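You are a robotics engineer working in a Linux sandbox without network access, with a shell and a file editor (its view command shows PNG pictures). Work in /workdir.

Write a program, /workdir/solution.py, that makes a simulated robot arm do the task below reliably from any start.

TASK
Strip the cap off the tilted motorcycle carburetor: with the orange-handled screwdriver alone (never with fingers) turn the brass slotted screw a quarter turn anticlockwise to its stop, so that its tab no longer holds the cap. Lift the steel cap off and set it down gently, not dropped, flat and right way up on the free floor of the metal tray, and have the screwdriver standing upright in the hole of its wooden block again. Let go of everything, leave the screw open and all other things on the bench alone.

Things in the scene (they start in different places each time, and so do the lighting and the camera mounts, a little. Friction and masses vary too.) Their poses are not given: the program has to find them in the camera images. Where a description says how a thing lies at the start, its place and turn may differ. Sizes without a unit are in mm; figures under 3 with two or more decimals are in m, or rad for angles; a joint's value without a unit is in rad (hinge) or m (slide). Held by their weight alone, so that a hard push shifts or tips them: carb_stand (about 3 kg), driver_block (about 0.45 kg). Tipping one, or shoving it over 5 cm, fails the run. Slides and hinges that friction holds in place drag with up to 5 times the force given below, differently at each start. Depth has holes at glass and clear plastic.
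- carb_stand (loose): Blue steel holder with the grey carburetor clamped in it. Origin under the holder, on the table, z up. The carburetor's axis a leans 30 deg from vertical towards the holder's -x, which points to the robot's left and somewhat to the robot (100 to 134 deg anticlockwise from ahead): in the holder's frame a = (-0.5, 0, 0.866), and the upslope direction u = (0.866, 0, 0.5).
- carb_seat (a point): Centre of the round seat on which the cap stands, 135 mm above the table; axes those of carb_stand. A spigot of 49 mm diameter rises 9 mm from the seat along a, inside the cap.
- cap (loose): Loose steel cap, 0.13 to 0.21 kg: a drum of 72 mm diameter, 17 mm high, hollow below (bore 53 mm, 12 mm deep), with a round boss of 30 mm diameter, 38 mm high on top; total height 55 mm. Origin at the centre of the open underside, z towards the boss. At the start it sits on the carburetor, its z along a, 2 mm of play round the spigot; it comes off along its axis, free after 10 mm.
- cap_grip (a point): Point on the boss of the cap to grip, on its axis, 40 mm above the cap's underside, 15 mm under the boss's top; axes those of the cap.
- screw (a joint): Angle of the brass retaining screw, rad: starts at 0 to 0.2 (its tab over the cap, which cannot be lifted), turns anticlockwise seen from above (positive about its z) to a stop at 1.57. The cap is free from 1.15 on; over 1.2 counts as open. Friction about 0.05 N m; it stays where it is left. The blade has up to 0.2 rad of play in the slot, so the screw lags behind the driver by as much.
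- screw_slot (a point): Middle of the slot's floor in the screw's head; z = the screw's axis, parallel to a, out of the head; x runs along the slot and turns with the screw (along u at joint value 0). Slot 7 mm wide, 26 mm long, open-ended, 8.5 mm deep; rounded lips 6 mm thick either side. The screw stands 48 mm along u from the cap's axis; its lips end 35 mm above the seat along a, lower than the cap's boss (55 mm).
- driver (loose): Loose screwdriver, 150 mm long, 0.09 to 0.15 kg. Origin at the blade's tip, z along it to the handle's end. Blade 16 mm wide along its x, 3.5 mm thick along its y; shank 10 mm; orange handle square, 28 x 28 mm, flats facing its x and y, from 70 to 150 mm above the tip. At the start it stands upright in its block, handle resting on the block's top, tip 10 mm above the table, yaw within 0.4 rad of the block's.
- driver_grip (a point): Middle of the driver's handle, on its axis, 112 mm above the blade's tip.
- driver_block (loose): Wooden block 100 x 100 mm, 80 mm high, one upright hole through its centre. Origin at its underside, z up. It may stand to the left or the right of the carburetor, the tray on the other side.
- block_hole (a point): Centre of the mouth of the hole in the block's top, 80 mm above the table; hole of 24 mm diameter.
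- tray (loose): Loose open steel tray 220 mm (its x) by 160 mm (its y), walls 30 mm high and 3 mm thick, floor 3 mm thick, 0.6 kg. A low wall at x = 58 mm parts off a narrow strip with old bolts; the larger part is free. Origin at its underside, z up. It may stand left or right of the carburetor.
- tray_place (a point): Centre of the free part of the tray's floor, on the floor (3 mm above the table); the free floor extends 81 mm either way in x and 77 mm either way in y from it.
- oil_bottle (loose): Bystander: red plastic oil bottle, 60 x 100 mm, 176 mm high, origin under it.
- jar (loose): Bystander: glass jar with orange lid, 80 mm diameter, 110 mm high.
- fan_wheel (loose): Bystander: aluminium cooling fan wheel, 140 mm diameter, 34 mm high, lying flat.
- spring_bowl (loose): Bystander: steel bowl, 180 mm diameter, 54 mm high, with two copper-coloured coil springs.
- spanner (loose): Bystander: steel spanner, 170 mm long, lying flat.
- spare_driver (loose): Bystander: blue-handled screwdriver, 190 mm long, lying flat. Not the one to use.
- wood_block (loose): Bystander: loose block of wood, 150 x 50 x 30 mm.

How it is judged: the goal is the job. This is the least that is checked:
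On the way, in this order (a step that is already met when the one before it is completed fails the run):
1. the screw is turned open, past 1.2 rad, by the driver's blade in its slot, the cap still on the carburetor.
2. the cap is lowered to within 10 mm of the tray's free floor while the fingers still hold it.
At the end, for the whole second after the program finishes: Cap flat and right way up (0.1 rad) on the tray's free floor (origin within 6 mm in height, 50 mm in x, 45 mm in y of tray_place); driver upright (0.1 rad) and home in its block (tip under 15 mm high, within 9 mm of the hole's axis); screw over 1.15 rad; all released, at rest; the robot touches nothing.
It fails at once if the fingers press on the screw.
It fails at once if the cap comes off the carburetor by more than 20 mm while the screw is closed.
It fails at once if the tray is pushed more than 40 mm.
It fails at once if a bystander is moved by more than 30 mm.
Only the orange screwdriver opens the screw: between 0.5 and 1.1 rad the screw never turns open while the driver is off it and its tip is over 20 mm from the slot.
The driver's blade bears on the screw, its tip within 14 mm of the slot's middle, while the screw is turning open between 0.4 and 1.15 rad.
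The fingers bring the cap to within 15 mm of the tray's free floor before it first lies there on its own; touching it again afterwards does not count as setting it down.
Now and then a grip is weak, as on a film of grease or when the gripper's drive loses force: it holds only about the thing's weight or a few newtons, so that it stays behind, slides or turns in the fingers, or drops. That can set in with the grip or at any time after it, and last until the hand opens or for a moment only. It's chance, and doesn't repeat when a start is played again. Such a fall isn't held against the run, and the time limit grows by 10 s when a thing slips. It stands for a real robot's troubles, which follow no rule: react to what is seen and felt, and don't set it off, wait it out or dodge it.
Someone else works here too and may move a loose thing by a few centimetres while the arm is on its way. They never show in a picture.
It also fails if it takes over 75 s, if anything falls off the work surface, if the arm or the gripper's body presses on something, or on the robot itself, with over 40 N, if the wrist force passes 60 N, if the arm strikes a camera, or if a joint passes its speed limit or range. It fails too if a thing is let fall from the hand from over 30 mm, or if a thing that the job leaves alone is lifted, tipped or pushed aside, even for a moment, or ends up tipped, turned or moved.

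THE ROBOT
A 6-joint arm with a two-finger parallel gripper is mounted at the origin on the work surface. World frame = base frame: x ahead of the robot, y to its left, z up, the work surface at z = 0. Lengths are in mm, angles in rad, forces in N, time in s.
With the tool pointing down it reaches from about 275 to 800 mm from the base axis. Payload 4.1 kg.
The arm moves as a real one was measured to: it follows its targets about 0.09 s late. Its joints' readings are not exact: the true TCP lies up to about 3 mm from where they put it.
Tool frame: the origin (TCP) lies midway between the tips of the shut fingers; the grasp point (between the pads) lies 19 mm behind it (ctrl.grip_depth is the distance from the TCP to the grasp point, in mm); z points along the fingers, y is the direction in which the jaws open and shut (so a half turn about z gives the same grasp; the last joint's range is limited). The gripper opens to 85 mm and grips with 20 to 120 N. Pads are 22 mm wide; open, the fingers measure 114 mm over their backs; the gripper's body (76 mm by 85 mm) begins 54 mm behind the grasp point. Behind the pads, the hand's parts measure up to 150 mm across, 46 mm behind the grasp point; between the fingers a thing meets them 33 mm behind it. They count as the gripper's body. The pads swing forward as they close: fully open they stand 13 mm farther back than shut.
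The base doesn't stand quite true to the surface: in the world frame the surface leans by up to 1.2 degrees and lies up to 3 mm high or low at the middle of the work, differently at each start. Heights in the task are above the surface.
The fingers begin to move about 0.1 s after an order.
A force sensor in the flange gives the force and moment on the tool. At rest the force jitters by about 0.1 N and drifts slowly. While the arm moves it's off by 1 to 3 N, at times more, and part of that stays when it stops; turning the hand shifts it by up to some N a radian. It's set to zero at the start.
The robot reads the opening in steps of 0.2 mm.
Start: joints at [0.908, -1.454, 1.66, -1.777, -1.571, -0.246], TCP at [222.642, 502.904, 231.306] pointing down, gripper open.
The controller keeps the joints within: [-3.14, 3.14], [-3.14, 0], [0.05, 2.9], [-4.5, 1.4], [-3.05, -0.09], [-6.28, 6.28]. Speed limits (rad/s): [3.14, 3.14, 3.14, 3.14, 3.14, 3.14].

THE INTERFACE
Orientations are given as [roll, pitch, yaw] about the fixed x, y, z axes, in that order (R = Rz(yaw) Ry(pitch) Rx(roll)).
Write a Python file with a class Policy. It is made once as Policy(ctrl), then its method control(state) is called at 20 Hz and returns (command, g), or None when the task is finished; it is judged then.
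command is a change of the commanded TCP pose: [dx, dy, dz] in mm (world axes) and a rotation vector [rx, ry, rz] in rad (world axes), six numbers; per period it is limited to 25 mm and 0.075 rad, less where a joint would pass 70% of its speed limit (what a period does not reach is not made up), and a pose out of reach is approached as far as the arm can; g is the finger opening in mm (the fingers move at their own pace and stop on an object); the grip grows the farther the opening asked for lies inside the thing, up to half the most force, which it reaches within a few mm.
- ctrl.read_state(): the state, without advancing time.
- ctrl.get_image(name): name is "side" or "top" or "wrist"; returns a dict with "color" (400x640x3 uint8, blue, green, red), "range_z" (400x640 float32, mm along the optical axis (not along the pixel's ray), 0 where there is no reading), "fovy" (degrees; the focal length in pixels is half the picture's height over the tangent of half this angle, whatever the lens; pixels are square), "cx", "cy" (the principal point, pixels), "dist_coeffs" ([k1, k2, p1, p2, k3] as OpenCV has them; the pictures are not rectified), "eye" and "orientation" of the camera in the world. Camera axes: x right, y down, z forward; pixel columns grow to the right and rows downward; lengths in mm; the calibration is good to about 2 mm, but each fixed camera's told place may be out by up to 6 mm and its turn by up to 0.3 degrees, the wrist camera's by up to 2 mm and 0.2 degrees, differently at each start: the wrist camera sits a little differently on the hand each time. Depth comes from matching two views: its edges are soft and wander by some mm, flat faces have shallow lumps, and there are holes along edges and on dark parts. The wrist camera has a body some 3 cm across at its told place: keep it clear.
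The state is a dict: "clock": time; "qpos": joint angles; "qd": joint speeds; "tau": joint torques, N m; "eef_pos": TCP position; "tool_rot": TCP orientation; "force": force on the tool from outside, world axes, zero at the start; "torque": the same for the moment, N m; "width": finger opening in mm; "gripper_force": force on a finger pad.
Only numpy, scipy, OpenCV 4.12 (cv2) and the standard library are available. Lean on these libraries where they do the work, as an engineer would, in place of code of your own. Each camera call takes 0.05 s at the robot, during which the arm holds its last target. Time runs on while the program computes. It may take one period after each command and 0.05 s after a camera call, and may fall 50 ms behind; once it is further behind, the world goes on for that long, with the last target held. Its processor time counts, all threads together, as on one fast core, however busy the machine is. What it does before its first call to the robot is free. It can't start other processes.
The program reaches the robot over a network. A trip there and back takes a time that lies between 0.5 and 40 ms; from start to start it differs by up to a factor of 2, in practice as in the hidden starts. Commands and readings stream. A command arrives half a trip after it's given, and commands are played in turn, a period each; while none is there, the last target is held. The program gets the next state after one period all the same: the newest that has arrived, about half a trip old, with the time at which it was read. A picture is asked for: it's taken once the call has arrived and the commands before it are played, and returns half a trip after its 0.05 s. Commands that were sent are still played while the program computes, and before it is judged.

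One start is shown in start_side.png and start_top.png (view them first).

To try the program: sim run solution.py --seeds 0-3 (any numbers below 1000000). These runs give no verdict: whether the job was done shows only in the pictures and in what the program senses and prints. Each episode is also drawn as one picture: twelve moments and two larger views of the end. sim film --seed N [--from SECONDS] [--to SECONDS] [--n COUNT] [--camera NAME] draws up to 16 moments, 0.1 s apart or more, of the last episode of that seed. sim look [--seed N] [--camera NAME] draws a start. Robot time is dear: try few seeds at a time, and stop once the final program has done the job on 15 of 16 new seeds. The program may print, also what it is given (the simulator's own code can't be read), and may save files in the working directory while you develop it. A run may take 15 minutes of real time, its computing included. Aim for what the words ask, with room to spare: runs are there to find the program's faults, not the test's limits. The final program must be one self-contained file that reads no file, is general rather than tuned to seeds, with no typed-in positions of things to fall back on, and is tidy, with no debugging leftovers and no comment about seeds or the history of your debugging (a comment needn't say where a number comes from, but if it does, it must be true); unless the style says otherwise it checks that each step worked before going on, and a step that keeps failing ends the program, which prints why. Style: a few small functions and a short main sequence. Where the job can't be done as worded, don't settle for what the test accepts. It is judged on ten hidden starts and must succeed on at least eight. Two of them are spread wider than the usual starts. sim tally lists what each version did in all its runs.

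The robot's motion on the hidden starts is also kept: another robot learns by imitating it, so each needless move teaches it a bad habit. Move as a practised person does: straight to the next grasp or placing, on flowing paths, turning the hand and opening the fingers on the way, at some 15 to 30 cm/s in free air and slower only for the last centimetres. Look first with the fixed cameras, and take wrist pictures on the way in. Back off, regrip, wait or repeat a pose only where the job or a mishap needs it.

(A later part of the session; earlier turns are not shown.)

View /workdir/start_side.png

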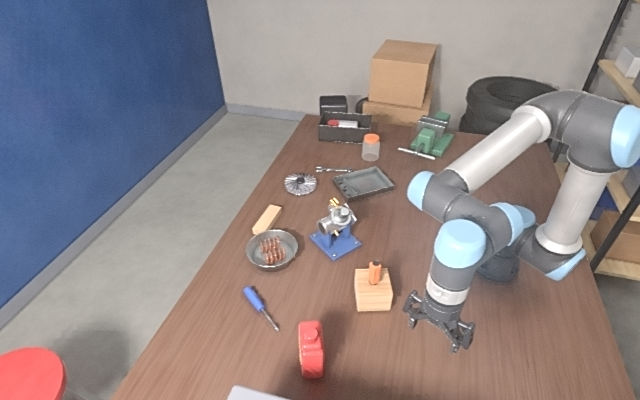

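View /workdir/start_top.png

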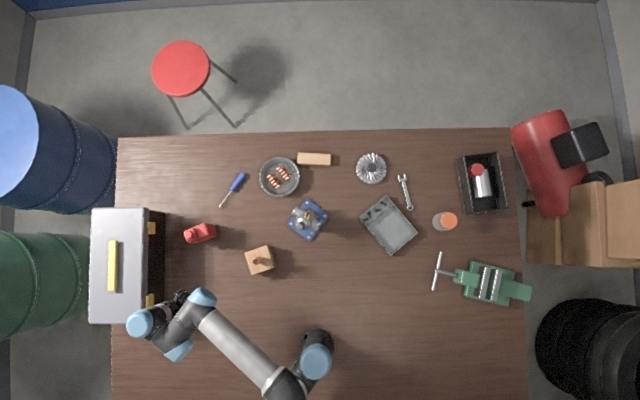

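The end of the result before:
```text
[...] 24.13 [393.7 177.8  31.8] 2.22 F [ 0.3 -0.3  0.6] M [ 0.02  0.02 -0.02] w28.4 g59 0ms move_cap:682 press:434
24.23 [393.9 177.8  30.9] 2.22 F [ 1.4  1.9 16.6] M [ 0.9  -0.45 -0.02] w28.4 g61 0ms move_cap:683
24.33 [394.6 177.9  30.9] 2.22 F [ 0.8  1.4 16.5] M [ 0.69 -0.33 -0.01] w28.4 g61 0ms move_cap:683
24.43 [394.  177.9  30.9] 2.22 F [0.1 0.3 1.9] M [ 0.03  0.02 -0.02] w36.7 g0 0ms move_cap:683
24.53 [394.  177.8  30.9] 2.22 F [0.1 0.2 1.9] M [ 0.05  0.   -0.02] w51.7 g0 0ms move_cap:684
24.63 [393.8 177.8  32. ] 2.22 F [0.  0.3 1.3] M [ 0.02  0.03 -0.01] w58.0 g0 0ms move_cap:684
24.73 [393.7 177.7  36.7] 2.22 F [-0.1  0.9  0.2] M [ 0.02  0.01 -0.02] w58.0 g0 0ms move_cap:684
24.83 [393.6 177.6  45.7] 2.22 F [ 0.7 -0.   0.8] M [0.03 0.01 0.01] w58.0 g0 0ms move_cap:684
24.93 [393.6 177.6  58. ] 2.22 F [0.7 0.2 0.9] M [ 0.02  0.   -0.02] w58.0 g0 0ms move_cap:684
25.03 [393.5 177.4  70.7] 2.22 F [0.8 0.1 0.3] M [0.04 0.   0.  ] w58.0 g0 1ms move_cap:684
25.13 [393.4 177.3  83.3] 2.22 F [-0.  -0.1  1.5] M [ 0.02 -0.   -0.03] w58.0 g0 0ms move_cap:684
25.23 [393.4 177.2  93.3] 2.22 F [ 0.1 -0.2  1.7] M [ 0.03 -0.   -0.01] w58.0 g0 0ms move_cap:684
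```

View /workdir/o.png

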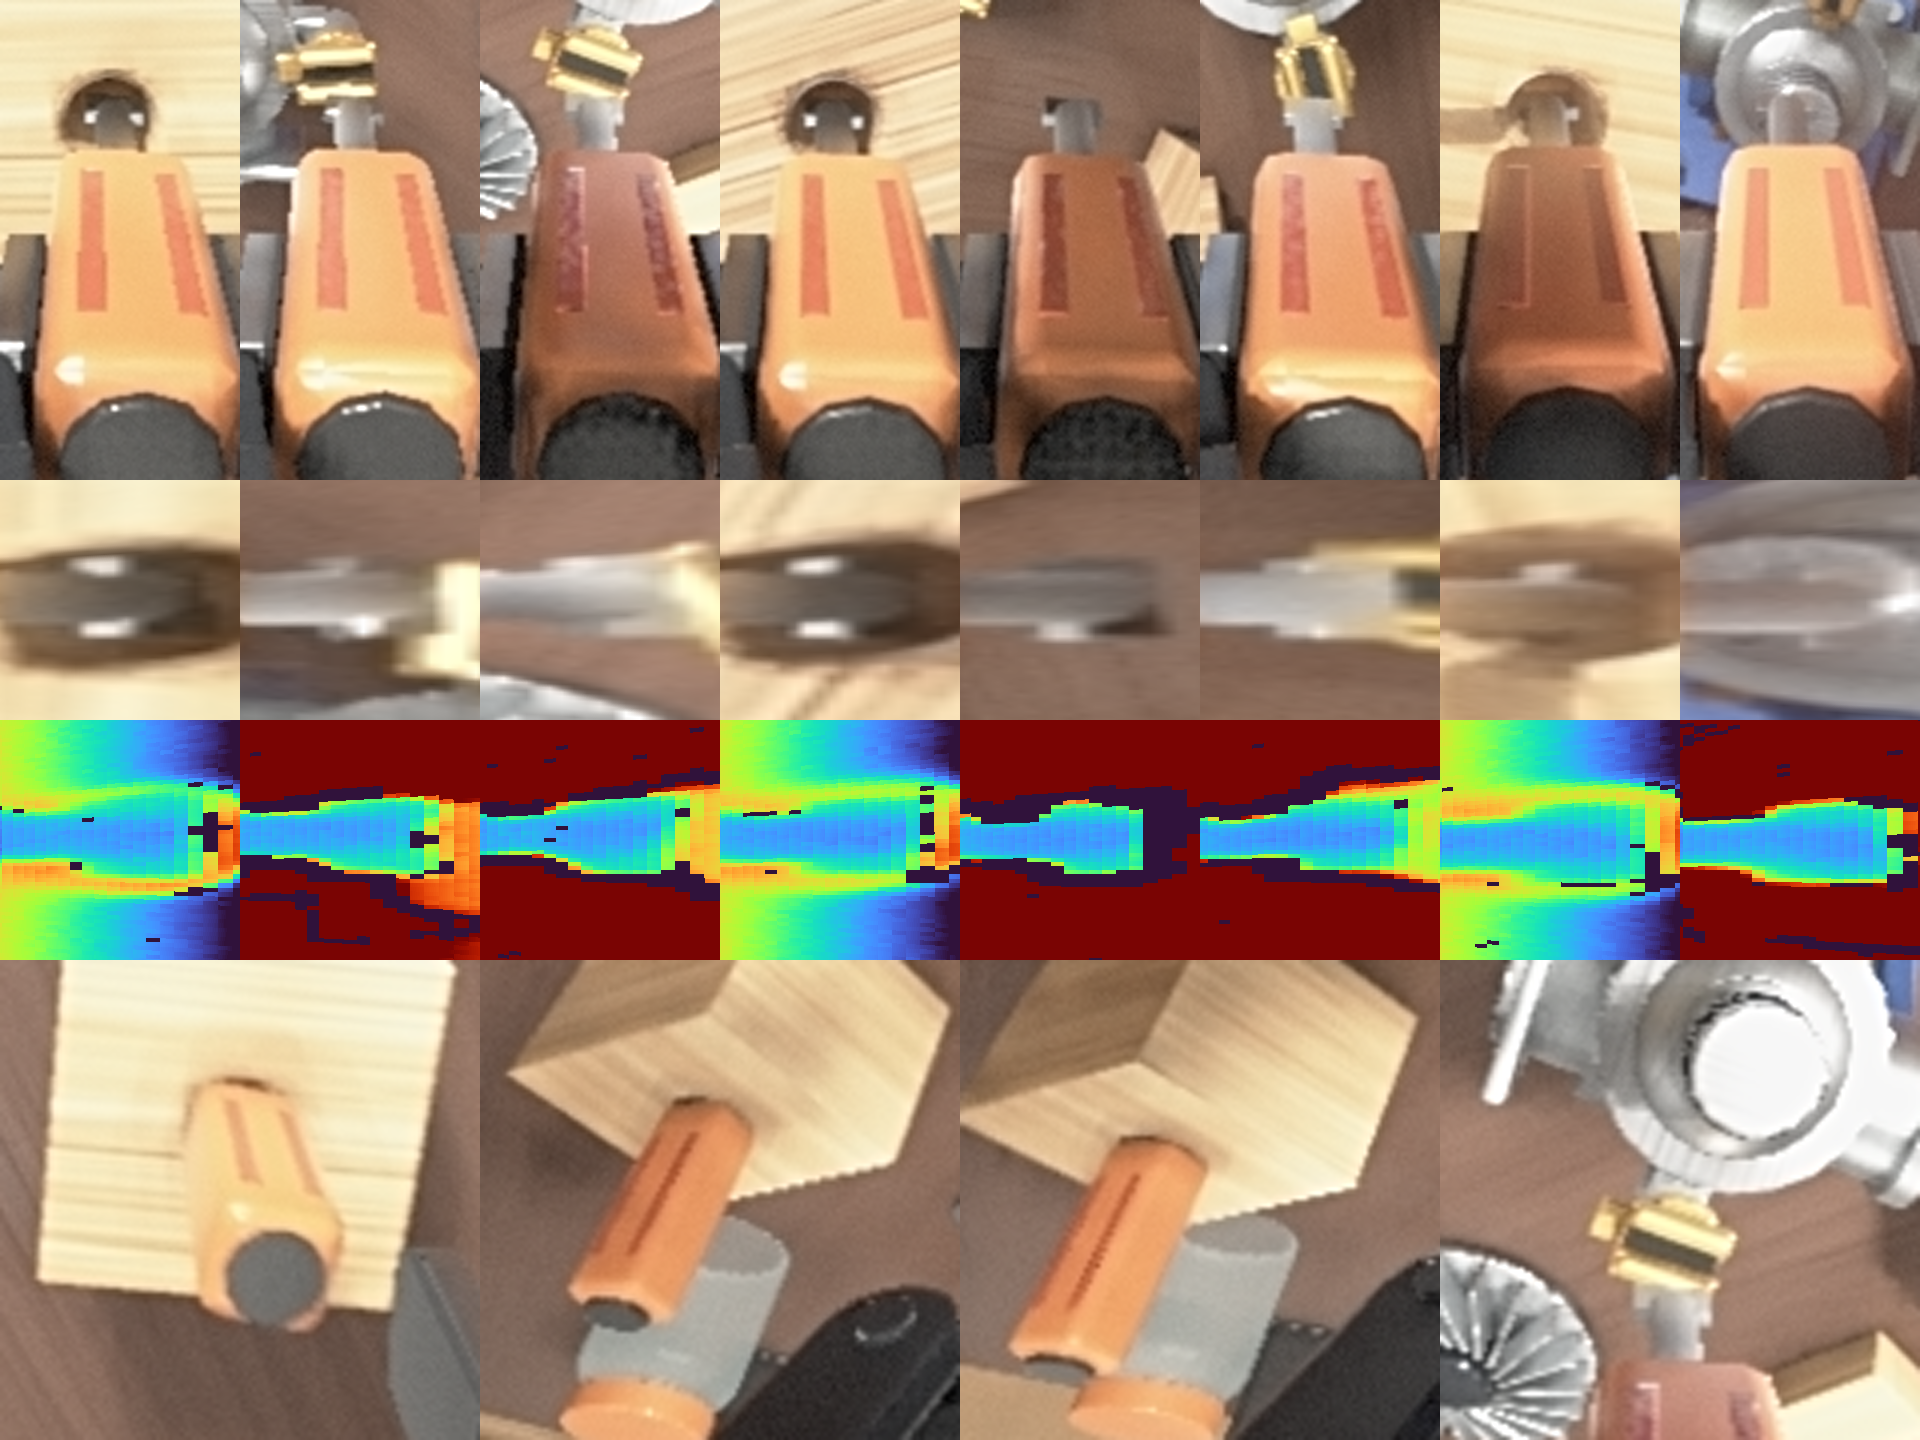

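```bash
cd /workdir; python3 - <<'E'
s=open('solution.py').read()
# ---- constants
s=s.replace('''from collections import deque''','''from collections import Counter, deque''')
s=s.replace('''TRIES = 4
''','''GIVE = 0.06                                 # mm per period that the blade yields to 1 N sideways
TRIES = 4
''')
s=s.replace('''DRIVER_GRIP, CAP_GRIP''','''PAD_DEPTH = 19.0                            # from the TCP back to the middle of the pads
HAND_BALLS = np.array([[79, 0, 142, 25], [0, 48, 65, 25], [0, -48, 65, 25], [0, 0, 115, 48],
                       [0, 0, 220, 65]])    # x, y, z, radius: camera, knuckles, body, wrist
DRIVER_GRIP, CAP_GRIP''',1)
s=s.replace('''class Mishap(Exception):
    """A step did not work; it may be tried again."""
''','''class Mishap(Exception):
    """A step did not work; it may be tried again."""


class Slip(Mishap):
    """The grip is not to be trusted."""
''')
a=s.index("def find_handle(");b=s.index("def find_stand(")
s=s[:a]+'''def find_butt(picture, driver):
    """The driver's pose centred on the round black end of its orange handle."""
    butt, step = moved(driver, z=DRIVER_LENGTH), 0.3
    orange = np.clip(redness(picture.sheet(butt, 21, step)[0]), 0, 0.3)
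    radius = np.hypot(*grid(15, step))
    weights = 1.0 * (abs(radius - 13) < 1.5) - (abs(radius - 10) < 1.5)
    return moved(match(orange, butt, step, weights, [0])[0], z=-DRIVER_LENGTH)


def find_standing_driver(picture, hole):
    """Pose of the driver that stands in the block, but for quarter turns."""
    top = moved(hole, z=DRIVER_LENGTH - HANDLE_START)
    p = local(top, picture.points(top[:3, 3], 45)[0])
    p = p[(np.hypot(p[:, 0], p[:, 1]) < 28) & (abs(p[:, 2]) < 14)]
    if len(p) < 80 or abs(np.percentile(p[:, 2], 75)) > 4:
        raise Mishap("the driver is not home in its block")
    end = np.percentile(p[:, 2], 75)
    (x, y), _, angle = cv2.minAreaRect(np.float32(p[p[:, 2] > end - 9, :2]))
    return find_butt(picture, moved(top, x, y, end - DRIVER_LENGTH, yaw=np.radians(angle)))


def find_lying_driver(picture, table, near, reach):
    """Pose of the fallen driver, x up: an orange bar of the handle's size with a shank at one end."""
    points, colors = picture.points(near, reach, 2)
    height = local(table, points)[:, 2]
    orange = points[(height > 10) & (redness(colors) > 0.36) & (colors[:, 1] > 1.1 * colors[:, 0])]
    links = cKDTree(orange).sparse_distance_matrix(cKDTree(orange), 6.0)
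    count, labels = connected_components(links, directed=False)
    pixel = 2 * picture.project(near)[2] / picture.K[0, 0]
    for part in sorted((orange[labels == i] for i in range(count)), key=len, reverse=True):
        if len(part) * pixel ** 2 < 1200:
            break
        axis = np.linalg.svd(part - part.mean(axis=0), full_matrices=False)[2][0]
        bar = frame(part.mean(axis=0), axis, table[:3, 2])
        low, high = np.percentile(local(bar, part), [2, 98], axis=0)
        if 58 < high[2] - low[2] < 90 and 18 < high[1] - low[1] < 40:
            bar = moved(bar, high[0] - 14, (low[1] + high[1]) / 2, (low[2] + high[2]) / 2)
            x, y, z = local(bar, points).T
            shank = (abs(x - 3) < 7) & (abs(y) < 6) & (abs(abs(z) - 75) < 30)
            beside = (abs(x - 3) < 7) & (abs(abs(y) - 15) < 6) & (abs(abs(z) - 75) < 30)
            towards_tip = np.sign(z[shank].sum() - z[beside].sum()) or 1
            return moved(frame(bar[:3, 3], -towards_tip * axis, table[:3, 2]), z=-110)
    raise Mishap("the fallen driver is not to be seen")


'''+s[b:]
s=s.replace("from scipy.spatial import","from scipy.sparse.csgraph import connected_components\nfrom scipy.spatial import")
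s=s.replace('''def find_seat(''','''def find_standing_cap(picture, floor, reach):
    """Pose of the cap that stands on the floor: a boss at the right height over a wide drum."""
    boss = find_boss(picture, moved(floor, z=CAP_HEIGHT), reach, 2.5)
    boss = find_boss(picture, levelled(picture, boss, 11, 8), 5, 1.0)
    _, behind = picture.sheet(moved(boss, z=17 - CAP_HEIGHT), 36, 2.0)
    rim = abs(np.hypot(*grid(36, 2.0)) - 30) < 3
    if np.mean(abs(behind[rim]) < 4) < 0.4:
        raise Mishap("the cap is not standing flat")
    return moved(boss, z=-CAP_HEIGHT)


def find_seat(''')
s=s.replace('''    return moved(top, z=-CAP_HEIGHT)


def find_slot''','''    if abs((top[:3, 3] - guess[:3, 3]) @ up - CAP_HEIGHT * np.cos(LEAN)) > 14:
        raise Mishap("the cap is not on the carburetor")
    return moved(top, z=-CAP_HEIGHT)


def find_slot''')
s=s.replace('''        slot, score = match(evidence''','''        evidence[behind < -15] = 0.8        # hidden by the blade: neither lip nor strip
        slot, score = match(evidence''').replace("~(abs(behind) > 12)","~(behind > 12)")
a=s.index("def fit_held(");b=s.index("# ---------------------------------------------------------------- motion")
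s=s[:a]+'''def gripped(grip, pitch=0.0, x=0.0, z=0.0):
    """Pose in the hand of a thing gripped at that height, swung about the pads and slid by x, z."""
    return moved(moved(np.eye(4), x, 0, z + PAD_DEPTH, pitch=pitch), z=-grip - PAD_DEPTH)


def fit_held(picture, hand, section, grip):
    """Pose in the hand of a held thing, from its section between the pads."""
    corners = np.array(section, float) - [0, grip + PAD_DEPTH]
    outline = cKDTree(np.vstack([np.linspace(a, b, int(4 * np.linalg.norm(b - a)))
                                 for a, b in zip(corners, corners[1:])]))
    p = local(hand, picture.points(hand[:3, 3], 90, 2)[0])
    p = p[(abs(p[:, 1]) < 3) & (p[:, 2] < 58)]
    p = p[np.unique(np.round(p[:, ::2]), axis=0, return_index=True)[1]]
    seen = p[:, 0] + 1j * (p[:, 2] - PAD_DEPTH)

    def misfit(q, seen=seen):
        turned = (seen - q[1] - 1j * q[2]) * np.exp(1j * q[0])
        return np.minimum(outline.query(np.stack([turned.real, turned.imag], -1), distance_upper_bound=5)[0], 5)

    starts = np.array([(pitch, x, z) for pitch in np.arange(-1.1, 0.75, 0.1) for x in (-6, 0.1, 6)
                       for z in range(-35, 14, 6)])
    start = starts[misfit(starts.T[..., None], seen[::len(seen) // 30 + 1]).sum(axis=1).argmin()]
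    if len(seen) > 30:
        fit = least_squares(misfit, start, loss="cauchy", x_scale=[0.02, 1, 1], ftol=1e-3, max_nfev=20)
        if np.sum(fit.fun < 1.5) > 30:
            return gripped(grip, *fit.x)
    raise Slip("the thing in the hand is not where it should be")


def blade_is_broadside(picture, driver):
    """Whether the blade's flat, not its edge, faces along the x of the driver's pose."""
    p = local(driver, picture.points(moved(driver, z=10)[:3, 3], 20)[0])
    p = p[(abs(p[:, 2] - 8) < 7) & (abs(p[:, 1]) < 9)]
    if len(p) < 8:
        raise Mishap("the blade is not to be seen")
    return np.median(p[:, 0]) < 5


def room(hand, clutter):
    """Least gap between the hand and the things that stand on the table."""
    gaps = world(hand, HAND_BALLS[:, :3])[:, None] - clutter
    gaps[..., 2] = np.maximum(gaps[..., 2], 0)
    return np.min(np.linalg.norm(gaps, axis=2) - HAND_BALLS[:, 3:])


'''+s[b:]
a=s.index("class Arm:")
s=s[:a]+'''class Arm:
    """Leads the hand, or the thing in it, along paths that a moving average keeps smooth."""

    def __init__(self, state):
        self.state = state
        self.sent = self.hand()
        self.recent = deque([self.sent] * 6, maxlen=6)
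        self.opening = OPEN
        self.holding = None                 # name of the thing in the fingers
        self.held = np.eye(4)               # its pose in the hand
        self.tare()

    def hand(self):
        rotation = Rotation.from_euler("xyz", self.state["tool_rot"]).as_matrix()
        return pose(rotation, self.state["eef_pos"]) @ HAND

    def aim(self):
        return self.recent[-1] @ self.held

    def tare(self):
        self.force_zero, self.torque_zero = self.state["force"], self.state["torque"]

    def force(self):
        return self.state["force"] - self.force_zero

    def torque(self):
        return self.state["torque"] - self.torque_zero

    def side_force(self):
        """Sideways force on the held thing's end, from the moment, which drifts less than the force."""
        lever = self.hand()[:3, :3] @ (self.held[:3, 3] - [0, 0, SENSOR_DEPTH]) / 1000
        return np.cross(self.torque(), lever) / (lever @ lever)

    def empty(self):
        return self.state["width"] < 20

    def step(self, aim=None):
        if self.holding and self.empty():
            raise Slip(f"the {self.holding} has slipped out of the fingers")
        self.recent.append(self.recent[-1] if aim is None else aim @ np.linalg.inv(self.held))
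        poses = np.array(self.recent)
        target = pose(Rotation.from_matrix(poses[:, :3, :3]).mean().as_matrix(), poses[:, :3, 3].mean(axis=0))
        command = np.r_[target[:3, 3] - self.sent[:3, 3], turn_between(self.sent, target)]
        self.sent = target
        return command, self.opening

    def halt(self):
        """Stop where the hand is now."""
        self.recent.extend([self.hand()] * len(self.recent))

    def move(self, goal, speed, via=(), rate=TURN_RATE, until=None, give=0.0, settle=0):
        """Lead the thing to goal on a curve that the poses via shape; True if until() cut it short."""
        start = self.aim()
        controls = np.array([start, *via, goal])[:, :3, 3]
        degree = min(2, len(controls) - 1)
        knots = np.r_[[0] * degree, np.linspace(0, 1, len(controls) - degree + 1), [1] * degree]
        curve = BSpline(knots, controls, degree)(np.linspace(0, 1, 200))
        along = np.r_[0, np.cumsum(np.linalg.norm(np.diff(curve, axis=0), axis=1) + 1e-9)]
        turn = turn_between(start, goal)
        periods = int(np.ceil(max(along[-1] / speed, np.linalg.norm(turn) / rate) / DT))
        yielded = np.zeros(3)
        for share in np.r_[np.linspace(0, 1, periods + 1)[1:], [1] * settle]:
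            if until and until():
                self.halt()
                return True
            if give:
                push = self.side_force()
                nudge = give * push * max(0.0, 1 - 1.5 / (np.linalg.norm(push) + 1e-9))
                yielded += nudge
                self.recent.extend([pose(np.eye(3), nudge) @ T for T in self.recent])
            origin = [np.interp(share * along[-1], along, c) for c in curve.T] + yielded
            yield self.step(pose(Rotation.from_rotvec(share * turn).as_matrix() @ start[:3, :3], origin))
        return False

    def press(self, goal, speed, limit, **options):
        """Move to goal; True if a force of over limit along its z axis stopped it."""
        return (yield from self.move(goal, speed, until=lambda: abs(self.force() @ goal[:3, 2]) > limit, **options))

    def grip(self, name, grasp, held):
        """Come down onto grasp and close the fingers on a thing about 28 mm wide."""
        self.tare()
        via = [moved(grasp, z=local(grasp, self.aim()[:3, 3])[2] - 12)]
        if (yield from self.press(grasp, NEAR, 12, via=via, settle=3)):
            raise Mishap(f"the fingers met something on the way to the {name}")
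        self.opening = SHUT
        widths = deque([OPEN] * 3, maxlen=3)
        for _ in range(30):
            yield self.step()
            widths.append(self.state["width"])
            if max(widths) < 40 and np.ptp(widths) < 0.3:
                break
        if abs(self.state["width"] - 28) > 4 or self.state["gripper_force"] < 20:
            raise Slip(f"the fingers did not close firmly on the {name}")
        self.holding, self.held = name, held

    def release(self):
        self.opening, self.holding, self.held = OPEN, None, np.eye(4)
        for _ in range(20):
            if self.state["width"] > OPEN - 16:
                break
            yield self.step()


# ---------------------------------------------------------------- the job

class Policy:
    def __init__(self, ctrl):
        self.ctrl = ctrl
        self.arm = None
        self.program = self.main()
        self.camera_side = 0.0              # the wrist camera's mounting error across the fingers
        self.blade_turn = 0.0               # a quarter turn if the fingers close along the blade
        self.screw_angle = 0.1
        self.driver_home = self.firm_grip = self.cap_on_seat = True
        self.cap_in_tray = False

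    def control(self, state):
        self.arm = self.arm or Arm(state)
        self.arm.state = state
        return next(self.program, None)

    def main(self):
        failures, step = Counter(), self.survey
        while step:
            try:
                yield from step()
            except Mishap as mishap:
                print(f"{self.arm.state['clock']:.1f} s, {step.__name__}: {mishap}")
                failures[step] += 1
                if failures[step] == TRIES:
                    print(f"Giving up: {step.__name__} failed {TRIES} times.")
                    return
                if step == self.survey:
                    continue
                yield from self.back_off(mishap)
            step = self.next_step()

    def next_step(self):
        """Without mishaps: fetch_driver, open_screw, stow_driver, take_cap, set_cap_down."""
        closed = self.screw_angle < SCREW_OPEN
        if self.arm.holding == "driver":
            return self.open_screw if closed and self.firm_grip else self.stow_driver
        if self.arm.holding == "cap":
            return self.set_cap_down
        if not self.driver_home:
            return self.recover_driver
        if closed:
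            return self.fetch_driver
        if self.cap_on_seat:
            return self.take_cap
        return None if self.cap_in_tray else self.recover_cap

    # ------------------------------------------------------------ looking

    def look(self):
        """A wrist picture, and where the hand was when it was taken."""
        picture = Picture(self.ctrl.get_image("wrist"))
        hand = picture.camera @ self.hand_from_camera
        picture.camera[:3, 3] -= self.camera_side * hand[:3, 1]
        return picture, hand

    def survey(self):
        """Find the table, and roughly everything on it, from where the arm starts."""
        top, wrist = Picture(self.ctrl.get_image("top")), Picture(self.ctrl.get_image("wrist"))
        self.hand_from_camera = np.linalg.inv(wrist.camera) @ self.arm.hand()
        middle = pose(np.eye(3), [WORK_MIDDLE, 0, 0])
        seen = fit_plane(top.points(middle[:3, 3], 450, 3)[0], middle, (35, 12, 6))
        top.depth = top.depth * np.float32(top.camera[2, 3] / (top.camera[2, 3] - seen[2, 3]))
        self.table = frame(middle[:3, 3], seen[:3, 2], middle[:3, 0])
        points, colors = top.points(middle[:3, 3], 700)
        self.hole = find_block(top, moved(self.table, z=BLOCK_HEIGHT), 500, 5.0, np.radians(range(-45, 45, 10)))
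        self.seat = find_stand(points, colors, self.table)
        self.tray = with_strip_ahead(top, find_tray(top, self.table, 500, np.radians(range(0, 180, 10))))
        others = np.linalg.norm(local(self.hole, points)[:, :2], axis=1) > 40
        self.clutter = points[others & (abs(local(self.table, points)[:, 2] - 125) < 90)][::3]
        yield self.arm.step()

    def see_block(self, picture):
        hole = levelled(picture, self.hole, 90, 12)
        hole = find_block(picture, hole, 70, 4.0, np.radians(range(-40, 41, 8)))
        self.hole = find_block(picture, hole, 4, 1.0, np.radians([-3, 0, 3]))

    def see_handle(self):
        """The grasp on the driver that stands in the block."""
        picture, _ = self.look()
        self.see_block(picture)
        yield self.arm.step()
        driver = find_standing_driver(picture, self.hole)
        return moved(nearest_turn(driver, self.arm.aim(), np.pi / 2), z=DRIVER_GRIP)

    def see_seat(self, picture, hand):
        """Update the carburetor's pose and the screw's angle; the slot's pose."""
        points, _ = picture.points(moved(self.seat, z=35)[:3, 3], 110, 2)
        p = local(hand @ self.arm.held, points)
        own = (p[:, 2] > -self.arm.held[2, 3] - 3) | (p[:, 2] > -3) & (np.hypot(p[:, 0], p[:, 1]) < 25)
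        self.seat = find_seat(picture, points[~own], self.seat, self.table[:3, 2])
        yield self.arm.step()
        slot, self.screw_angle = find_slot(picture, self.seat)
        return slot

    def see_held_driver(self, picture, hand):
        """Update the driver's pose in the hand; how far its tip has strayed."""
        before = self.arm.held
        self.arm.held = moved(fit_held(picture, hand, DRIVER_SECTION, DRIVER_GRIP), yaw=self.blade_turn)
        return distance(before, self.arm.held)

    def see_slot(self):
        picture, hand = self.look()
        if self.see_held_driver(picture, hand) > 8:
            raise Slip("the driver has shifted in the fingers")
        return nearest_turn((yield from self.see_seat(picture, hand)), self.arm.aim(), np.pi)

    def see_hole(self):
        picture, hand = self.look()
        self.see_held_driver(picture, hand)
        yield self.arm.step()
        self.see_block(picture)
        return self.upright(self.hole[:3, 3])

    def see_cap(self):
        yield from self.see_seat(*self.look())
        if self.screw_angle < SCREW_OPEN:
            raise Mishap("the screw's tab still holds the cap")
        return self.cap_grasp()

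    def see_tray(self):
        picture, hand = self.look()
        self.arm.held = fit_held(picture, hand, CAP_SECTION, CAP_GRIP)
        yield self.arm.step()
        self.tray = find_tray(picture, self.tray, 70, np.radians(range(-24, 25, 6)))
        return levelled(picture, self.tray_place(), 70, 12)

    # ------------------------------------------------------------ poses

    def upright(self, origin):
        """The led thing stood upright at origin with the least turn."""
        aim, up = self.aim_rotation(), self.table[:3, 2]
        return pose((Rotation.align_vectors(up, aim.apply([0, 0, 1]))[0] * aim).as_matrix(), origin)

    def aim_rotation(self):
        return Rotation.from_matrix(self.arm.aim()[:3, :3])

    def roomy(self, goal, step, depth=0.0):
        """goal, turned by as few steps as leave the hand room when it is depth farther down."""
        def merit(yaw):
            hand = moved(goal, z=-depth, yaw=yaw) @ np.linalg.inv(self.arm.held)
            reach = np.linalg.norm(moved(hand, z=270)[:2, 3])
            return min(room(hand, self.clutter), reach - 300, 800 - reach, 20) - abs(yaw)

        return moved(goal, yaw=max(np.arange(-np.pi + step, np.pi, step), key=merit))

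    def cap_grasp(self):
        """The fingers close across the slope, clear of the screw; the camera is downslope."""
        return moved(self.seat, z=CAP_GRIP, yaw=np.pi)

    def tray_place(self):
        return self.upright(moved(self.tray, x=-26, z=3)[:3, 3])

    def height(self, T):
        return local(self.table, T[:3, 3])[2]

    # ------------------------------------------------------------ moving

    def close_in(self, goal, see, far, near, via=()):
        """Swing over to goal and come down its z axis to near, correcting it by see() on the way."""
        arm = self.arm
        above = local(goal, arm.aim()[:3, 3])
        if np.hypot(*above[:2]) > 25 or above[2] > far:
            yield from arm.move(moved(goal, z=far), FAST, [*via, moved(goal, z=far + 35)])
        goal = yield from see()
        for _ in range(TRIES):
            hand_goal = goal @ np.linalg.inv(arm.held)
            yield from arm.move(moved(goal, z=near), NEAR)
            goal = yield from see()
            if distance(hand_goal @ arm.held, goal) < 6:
                return goal
        raise Mishap("the goal does not keep still")

    def back_off(self, mishap):
        """After a mishap: stop, open the fingers unless they hold something, and get clear."""
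        arm = self.arm
        arm.halt()
        self.firm_grip &= not isinstance(mishap, Slip)
        try:
            if not arm.holding or arm.empty() or self.cap_on_seat and arm.holding == "cap":
                yield from arm.release()
            yield from arm.move(moved(arm.aim(), z=max(60, 110 - self.height(arm.aim()))), NEAR, settle=4)
        except Slip as slip:
            yield from self.back_off(slip)

    def go_to_lookout(self):
        """Rise to look down on the place where something fell; that place."""
        lookout = self.upright(world(self.table, [*local(self.table, self.arm.aim()[:3, 3])[:2], 290]))
        yield from self.arm.move(lookout, FAST, settle=6)
        return moved(lookout, z=-290)

    # ------------------------------------------------------------ the steps

    def fetch_driver(self):
        arm = self.arm
        guess = moved(nearest_turn(self.hole, arm.aim(), np.pi / 2), z=DRIVER_GRIP - HANDLE_START)
        via = [moved(arm.aim(), z=max(0, 230 - self.height(arm.aim())))]
        grasp = yield from self.close_in(self.roomy(guess, np.pi / 2), self.see_handle, 115, 58, via)
        yield from arm.grip("driver", grasp, gripped(DRIVER_GRIP))
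        self.driver_home, self.firm_grip, self.blade_turn = False, True, 0.0
        yield from arm.move(moved(arm.aim(), z=HANDLE_START + 75), 220)
        picture, hand = self.look()
        if self.see_held_driver(picture, hand) > 10:
            raise Slip("the driver has shifted in the fingers")
        driver = hand @ arm.held
        side = local(driver, find_butt(picture, driver)[:3, 3])[1]
        self.camera_side += side            # the fingers centre the handle: any offset is the camera's
        self.firm_grip = False
        self.blade_turn = np.pi / 2 * blade_is_broadside(picture, moved(driver, y=side))
        self.firm_grip = True
        arm.held = moved(arm.held, yaw=self.blade_turn)

    def open_screw(self):
        arm = self.arm
        guess = moved(self.seat, x=SCREW_OFFSET, z=SLOT_HEIGHT, yaw=self.screw_angle)
        halfway = moved(self.cap_grasp(), yaw=self.blade_turn - 0.8)    # keeps the boss in the camera's view
        via = [moved(arm.aim(), z=max(0, 230 - self.height(arm.aim())))]
        slot = yield from self.close_in(nearest_turn(guess, halfway, np.pi), self.see_slot, 85, 36, via)
        yield from arm.move(moved(slot, z=SLOT_DEPTH + 4), 70)
        arm.tare()
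        if (yield from arm.press(moved(slot, z=1.5), SLOW, 10, give=GIVE, settle=6)):
            raise Mishap("the blade did not go into the slot")
        yield from self.turn_to_stop()
        yield from arm.move(moved(arm.aim(), yaw=-0.2), SLOW, give=GIVE, settle=2)
        yield from arm.move(moved(arm.aim(), z=12), 60, give=GIVE)
        yield from arm.move(moved(arm.aim(), z=75), 180)
        yield from self.see_slot()
        if self.screw_angle < SCREW_OPEN:
            raise Slip(f"the screw stands at {self.screw_angle:.2f} rad only")

    def turn_to_stop(self):
        """Turn briskly, then slowly until the moment rises over the screw's drag."""
        arm = self.arm
        axis, drag, limit = arm.aim()[:3, 2], [], 0.7

        def stopped():
            drag.append(-arm.torque() @ axis)
            return drag[-1] > limit or arm.state["width"] > 31

        brisk = max(SCREW_STOP - self.screw_angle + BLADE_PLAY, 0.05)
        if not (yield from arm.move(moved(arm.aim(), yaw=brisk), SLOW, rate=1.0, until=stopped, give=GIVE)):
            limit = np.percentile(drag, 80) + 0.12
            yield from arm.move(moved(arm.aim(), yaw=0.45), SLOW, rate=0.45, until=stopped, give=GIVE)
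        if arm.state["width"] > 31:
            raise Slip("the handle has forced the fingers open")
        self.screw_angle = SCREW_STOP

    def stow_driver(self):
        arm = self.arm
        guess = self.roomy(self.upright(self.hole[:3, 3]), np.pi / 8, HANDLE_START)
        hole = yield from self.close_in(guess, self.see_hole, 85, 25, [moved(arm.aim(), z=30)])
        arm.tare()
        if (yield from arm.press(moved(hole, z=-6), 80, 10, via=[moved(hole, z=12)])) or \\
                (yield from arm.press(moved(hole, z=8 - HANDLE_START), NEAR, 10)):
            raise Mishap("the blade did not go down the hole")
        yield from arm.press(moved(hole, z=0.5 - HANDLE_START), SLOW, 6, settle=4)
        yield from arm.release()
        yield from arm.move(moved(arm.aim(), z=85), 200)
        yield from self.see_handle()
        self.driver_home = True

    def take_cap(self):
        arm = self.arm
        via = [moved(arm.aim(), z=max(0, 240 - self.height(arm.aim())))]
        grasp = yield from self.close_in(self.cap_grasp(), self.see_cap, 100, 45, via)
        yield from arm.grip("cap", grasp, gripped(CAP_GRIP))
        if (yield from arm.press(moved(arm.aim(), z=14), 50, 20)):
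            raise Mishap("the cap does not come off")
        yield from arm.move(moved(arm.aim(), z=32), NEAR)
        self.cap_on_seat = False

    def set_cap_down(self):
        arm = self.arm
        guess = self.roomy(self.tray_place(), np.pi / 8)
        spot = yield from self.close_in(guess, self.see_tray, 120, 50, [moved(arm.aim(), z=75)])
        arm.tare()
        if (yield from arm.press(moved(spot, z=4), NEAR, 10, via=[moved(spot, z=30)], settle=3)):
            raise Mishap("the cap met something above the tray's floor")
        yield from arm.press(moved(spot, z=-4), 10, 4, settle=4)
        yield from arm.release()
        yield from arm.move(moved(arm.aim(), z=70), NEAR, settle=5)
        cap = find_standing_cap(self.look()[0], spot, 30)
        self.cap_in_tray = distance(cap, spot) < 25

    # ------------------------------------------------------------ after a drop

    def recover_driver(self):
        """The driver either fell back into its block, or is picked up aslant so as to be stood in it."""
        arm = self.arm
        with suppress(Mishap):
            yield from self.see_handle()
            self.driver_home = True
            return
        below = yield from self.go_to_lookout()

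        def grasp_on(driver):
            slant = np.arccos(driver[:3, 2] @ self.table[:3, 2]) - np.radians(35)
            self.slanted = gripped(DRIVER_GRIP - 6, -max(slant, 0))
            return moved(driver, x=7) @ np.linalg.inv(self.slanted)

        def see():
            yield arm.step()
            self.fallen = find_lying_driver(self.look()[0], self.table, moved(self.fallen, z=110)[:3, 3], 140)
            return grasp_on(self.fallen)

        self.fallen = find_lying_driver(self.look()[0], self.table, below[:3, 3], 330)
        grasp = yield from self.close_in(grasp_on(self.fallen), see, 110, 60)
        yield from arm.grip("driver", grasp, self.slanted)
        self.firm_grip, self.blade_turn = False, 0.0
        yield from arm.move(pose(np.eye(3), 215 * self.table[:3, 2]) @ arm.aim(), FAST)

    def recover_cap(self):
        """The cap either fell back onto its seat, or is picked up from where it stands."""
        arm = self.arm
        with suppress(Mishap):
            yield from self.see_cap()
            self.cap_on_seat = True
            return
        below = yield from self.go_to_lookout()
        self.fallen = find_standing_cap(self.look()[0], moved(below, z=1.5), 260)

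        def see():
            yield arm.step()
            self.fallen = find_standing_cap(self.look()[0], self.fallen, 50)
            return self.upright(moved(self.fallen, z=CAP_GRIP)[:3, 3])

        guess = self.roomy(self.upright(moved(self.fallen, z=CAP_GRIP)[:3, 3]), np.pi / 8)
        grasp = yield from self.close_in(guess, see, 110, 45)
        yield from arm.grip("cap", grasp, gripped(CAP_GRIP))
        yield from arm.move(moved(arm.aim(), z=60), NEAR)
'''
s=s.replace("from collections import Counter, deque","from collections import Counter, deque\nfrom contextlib import suppress")
s=s.replace("TRIES = 4\n","TRIES = 4\nWORK_MIDDLE = 500.0                         # middle of the arm's reach, ahead of its base\n",1)
open('solution.py','w').write(s)
E
cat > t2.py <<'E'
from solution import *
import pickle,time,sys,glob
np.set_printoptions(precision=2,suppress=True,linewidth=160)
ims=[]
for f in sorted(glob.glob('data/r*.pkl')):
  log,pics=pickle.load(open(f,'rb'))
  for i,p in enumerate(pics[2:],2):
    P=Picture(p['im']);hand=P.camera@p['hand_from_camera']
    if p['held'][2,3]<-80:
        t=time.time();held=fit_held(P,hand,DRIVER_SECTION,DRIVER_GRIP);t=time.time()-t;d=hand@held;b=find_butt(P,d);o=local(d,b[:3,3])
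        q=local(moved(d,y=o[1]),P.points(moved(d,z=10)[:3,3],20)[0]);q=q[(abs(q[:,2]-8)<7)&(abs(q[:,1])<9)]
        print(f,i,held[:3,3],held[0,2].round(3),'butt',o[:2],'blade',len(q),np.median(q[:,0]).round(1),q[:,1].std().round(1),q[:,1].mean().round(1),round(t,3))
    elif p['where'][-1]=='see_handle':
        h=pics[i+1]['hole'];b=find_standing_driver(P,h);print(f,i,'standing',b[:3,3],local(h,b[:3,3]))
    else: continue
    c=np.uint8(P.sheet(moved(b,z=152),20,.2)[0]);cv2.circle(c,(100,100),57,(0,255,0));ims.append(c)
while len(ims)%8: ims.append(ims[0]*0)
cv2.imwrite('o.png',np.vstack([np.hstack(ims[i:i+8]) for i in range(0,len(ims),8)]))
E
OMP_NUM_THREADS=1 python3 t2.py
```

View /workdir/o.png

```text
data/r152071.pkl 2 standing [ 428.23 -240.26   13.18] [  2.74  -0.59 -70.01]
data/r152071.pkl 3 standing [ 427.67 -240.73   13.19] [  3.25  -0.13 -69.75]
data/r152071.pkl 4 [  -3.48    0.   -102.47] 0.009 butt [-0.3 -1.5] blade 136 -2.7 6.7 0.2 0.018
data/r152071.pkl 5 [  -3.36    0.   -102.53] 0.008 butt [ 0.  -2.4] blade 41 1.4 4.6 2.6 0.017
data/r152071.pkl 6 [  -3.21    0.   -102.65] 0.008 butt [ 0.9 -2.7] blade 52 2.1 4.5 1.5 0.016
data/r152071.pkl 7 [  -3.54    0.   -102.54] 0.009 butt [-0.9 -0.9] blade 45 2.6 4.4 0.7 0.018
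data/r154199.pkl 2 standing [506.36 342.75  12.8 ] [ -4.08  -1.15 -69.48]
data/r154199.pkl 3 standing [512.44 342.    12.82] [  3.04  -0.84 -69.57]
data/r154199.pkl 4 [  -1.76    0.   -102.01] 0.01 butt [-5.7 -2.1] blade 112 -1.9 5.5 -2.3 0.013
data/r154199.pkl 5 [  -1.91    0.   -101.94] 0.012 butt [2.1 0.6] blade 46 2.7 4.7 -0.3 0.014
data/r154342.pkl 2 standing [ 462.36 -289.76    6.88] [ -2.48  -2.32 -69.92]
data/r154342.pkl 3 standing [ 466.62 -290.76    7.1 ] [  2.71  -0.05 -69.66]
data/r154342.pkl 4 [  -2.78    0.   -102.53] 0.01 butt [-0.3 -0.9] blade 117 -0.1 6.6 -0.3 0.018
data/r154342.pkl 5 [  -2.32    0.   -102.41] 0.007 butt [-0.6 -1.2] blade 29 1.5 4.6 1.1 0.014
data/r154342.pkl 6 [  -2.54    0.   -102.59] 0.008 butt [-0.6 -1.5] blade 42 1.9 4.8 0.2 0.015
data/r154342.pkl 7 [  -2.29    0.   -102.58] 0.007 butt [-0.6 -2.7] blade 38 2.1 5.0 1.5 0.014
data/r154342.pkl 8 [  -2.82    0.   -102.48] 0.01 butt [-0.3 -1.8] blade 54 1.9 5.3 1.9 0.016
data/r154342.pkl 9 [  -2.11    0.   -102.56] 0.005 butt [-0.3 -1.8] blade 45 1.5 5.8 1.0 0.015
data/r154342.pkl 10 standing [ 467.96 -288.03    7.04] [  0.5   -1.03 -69.74]
```

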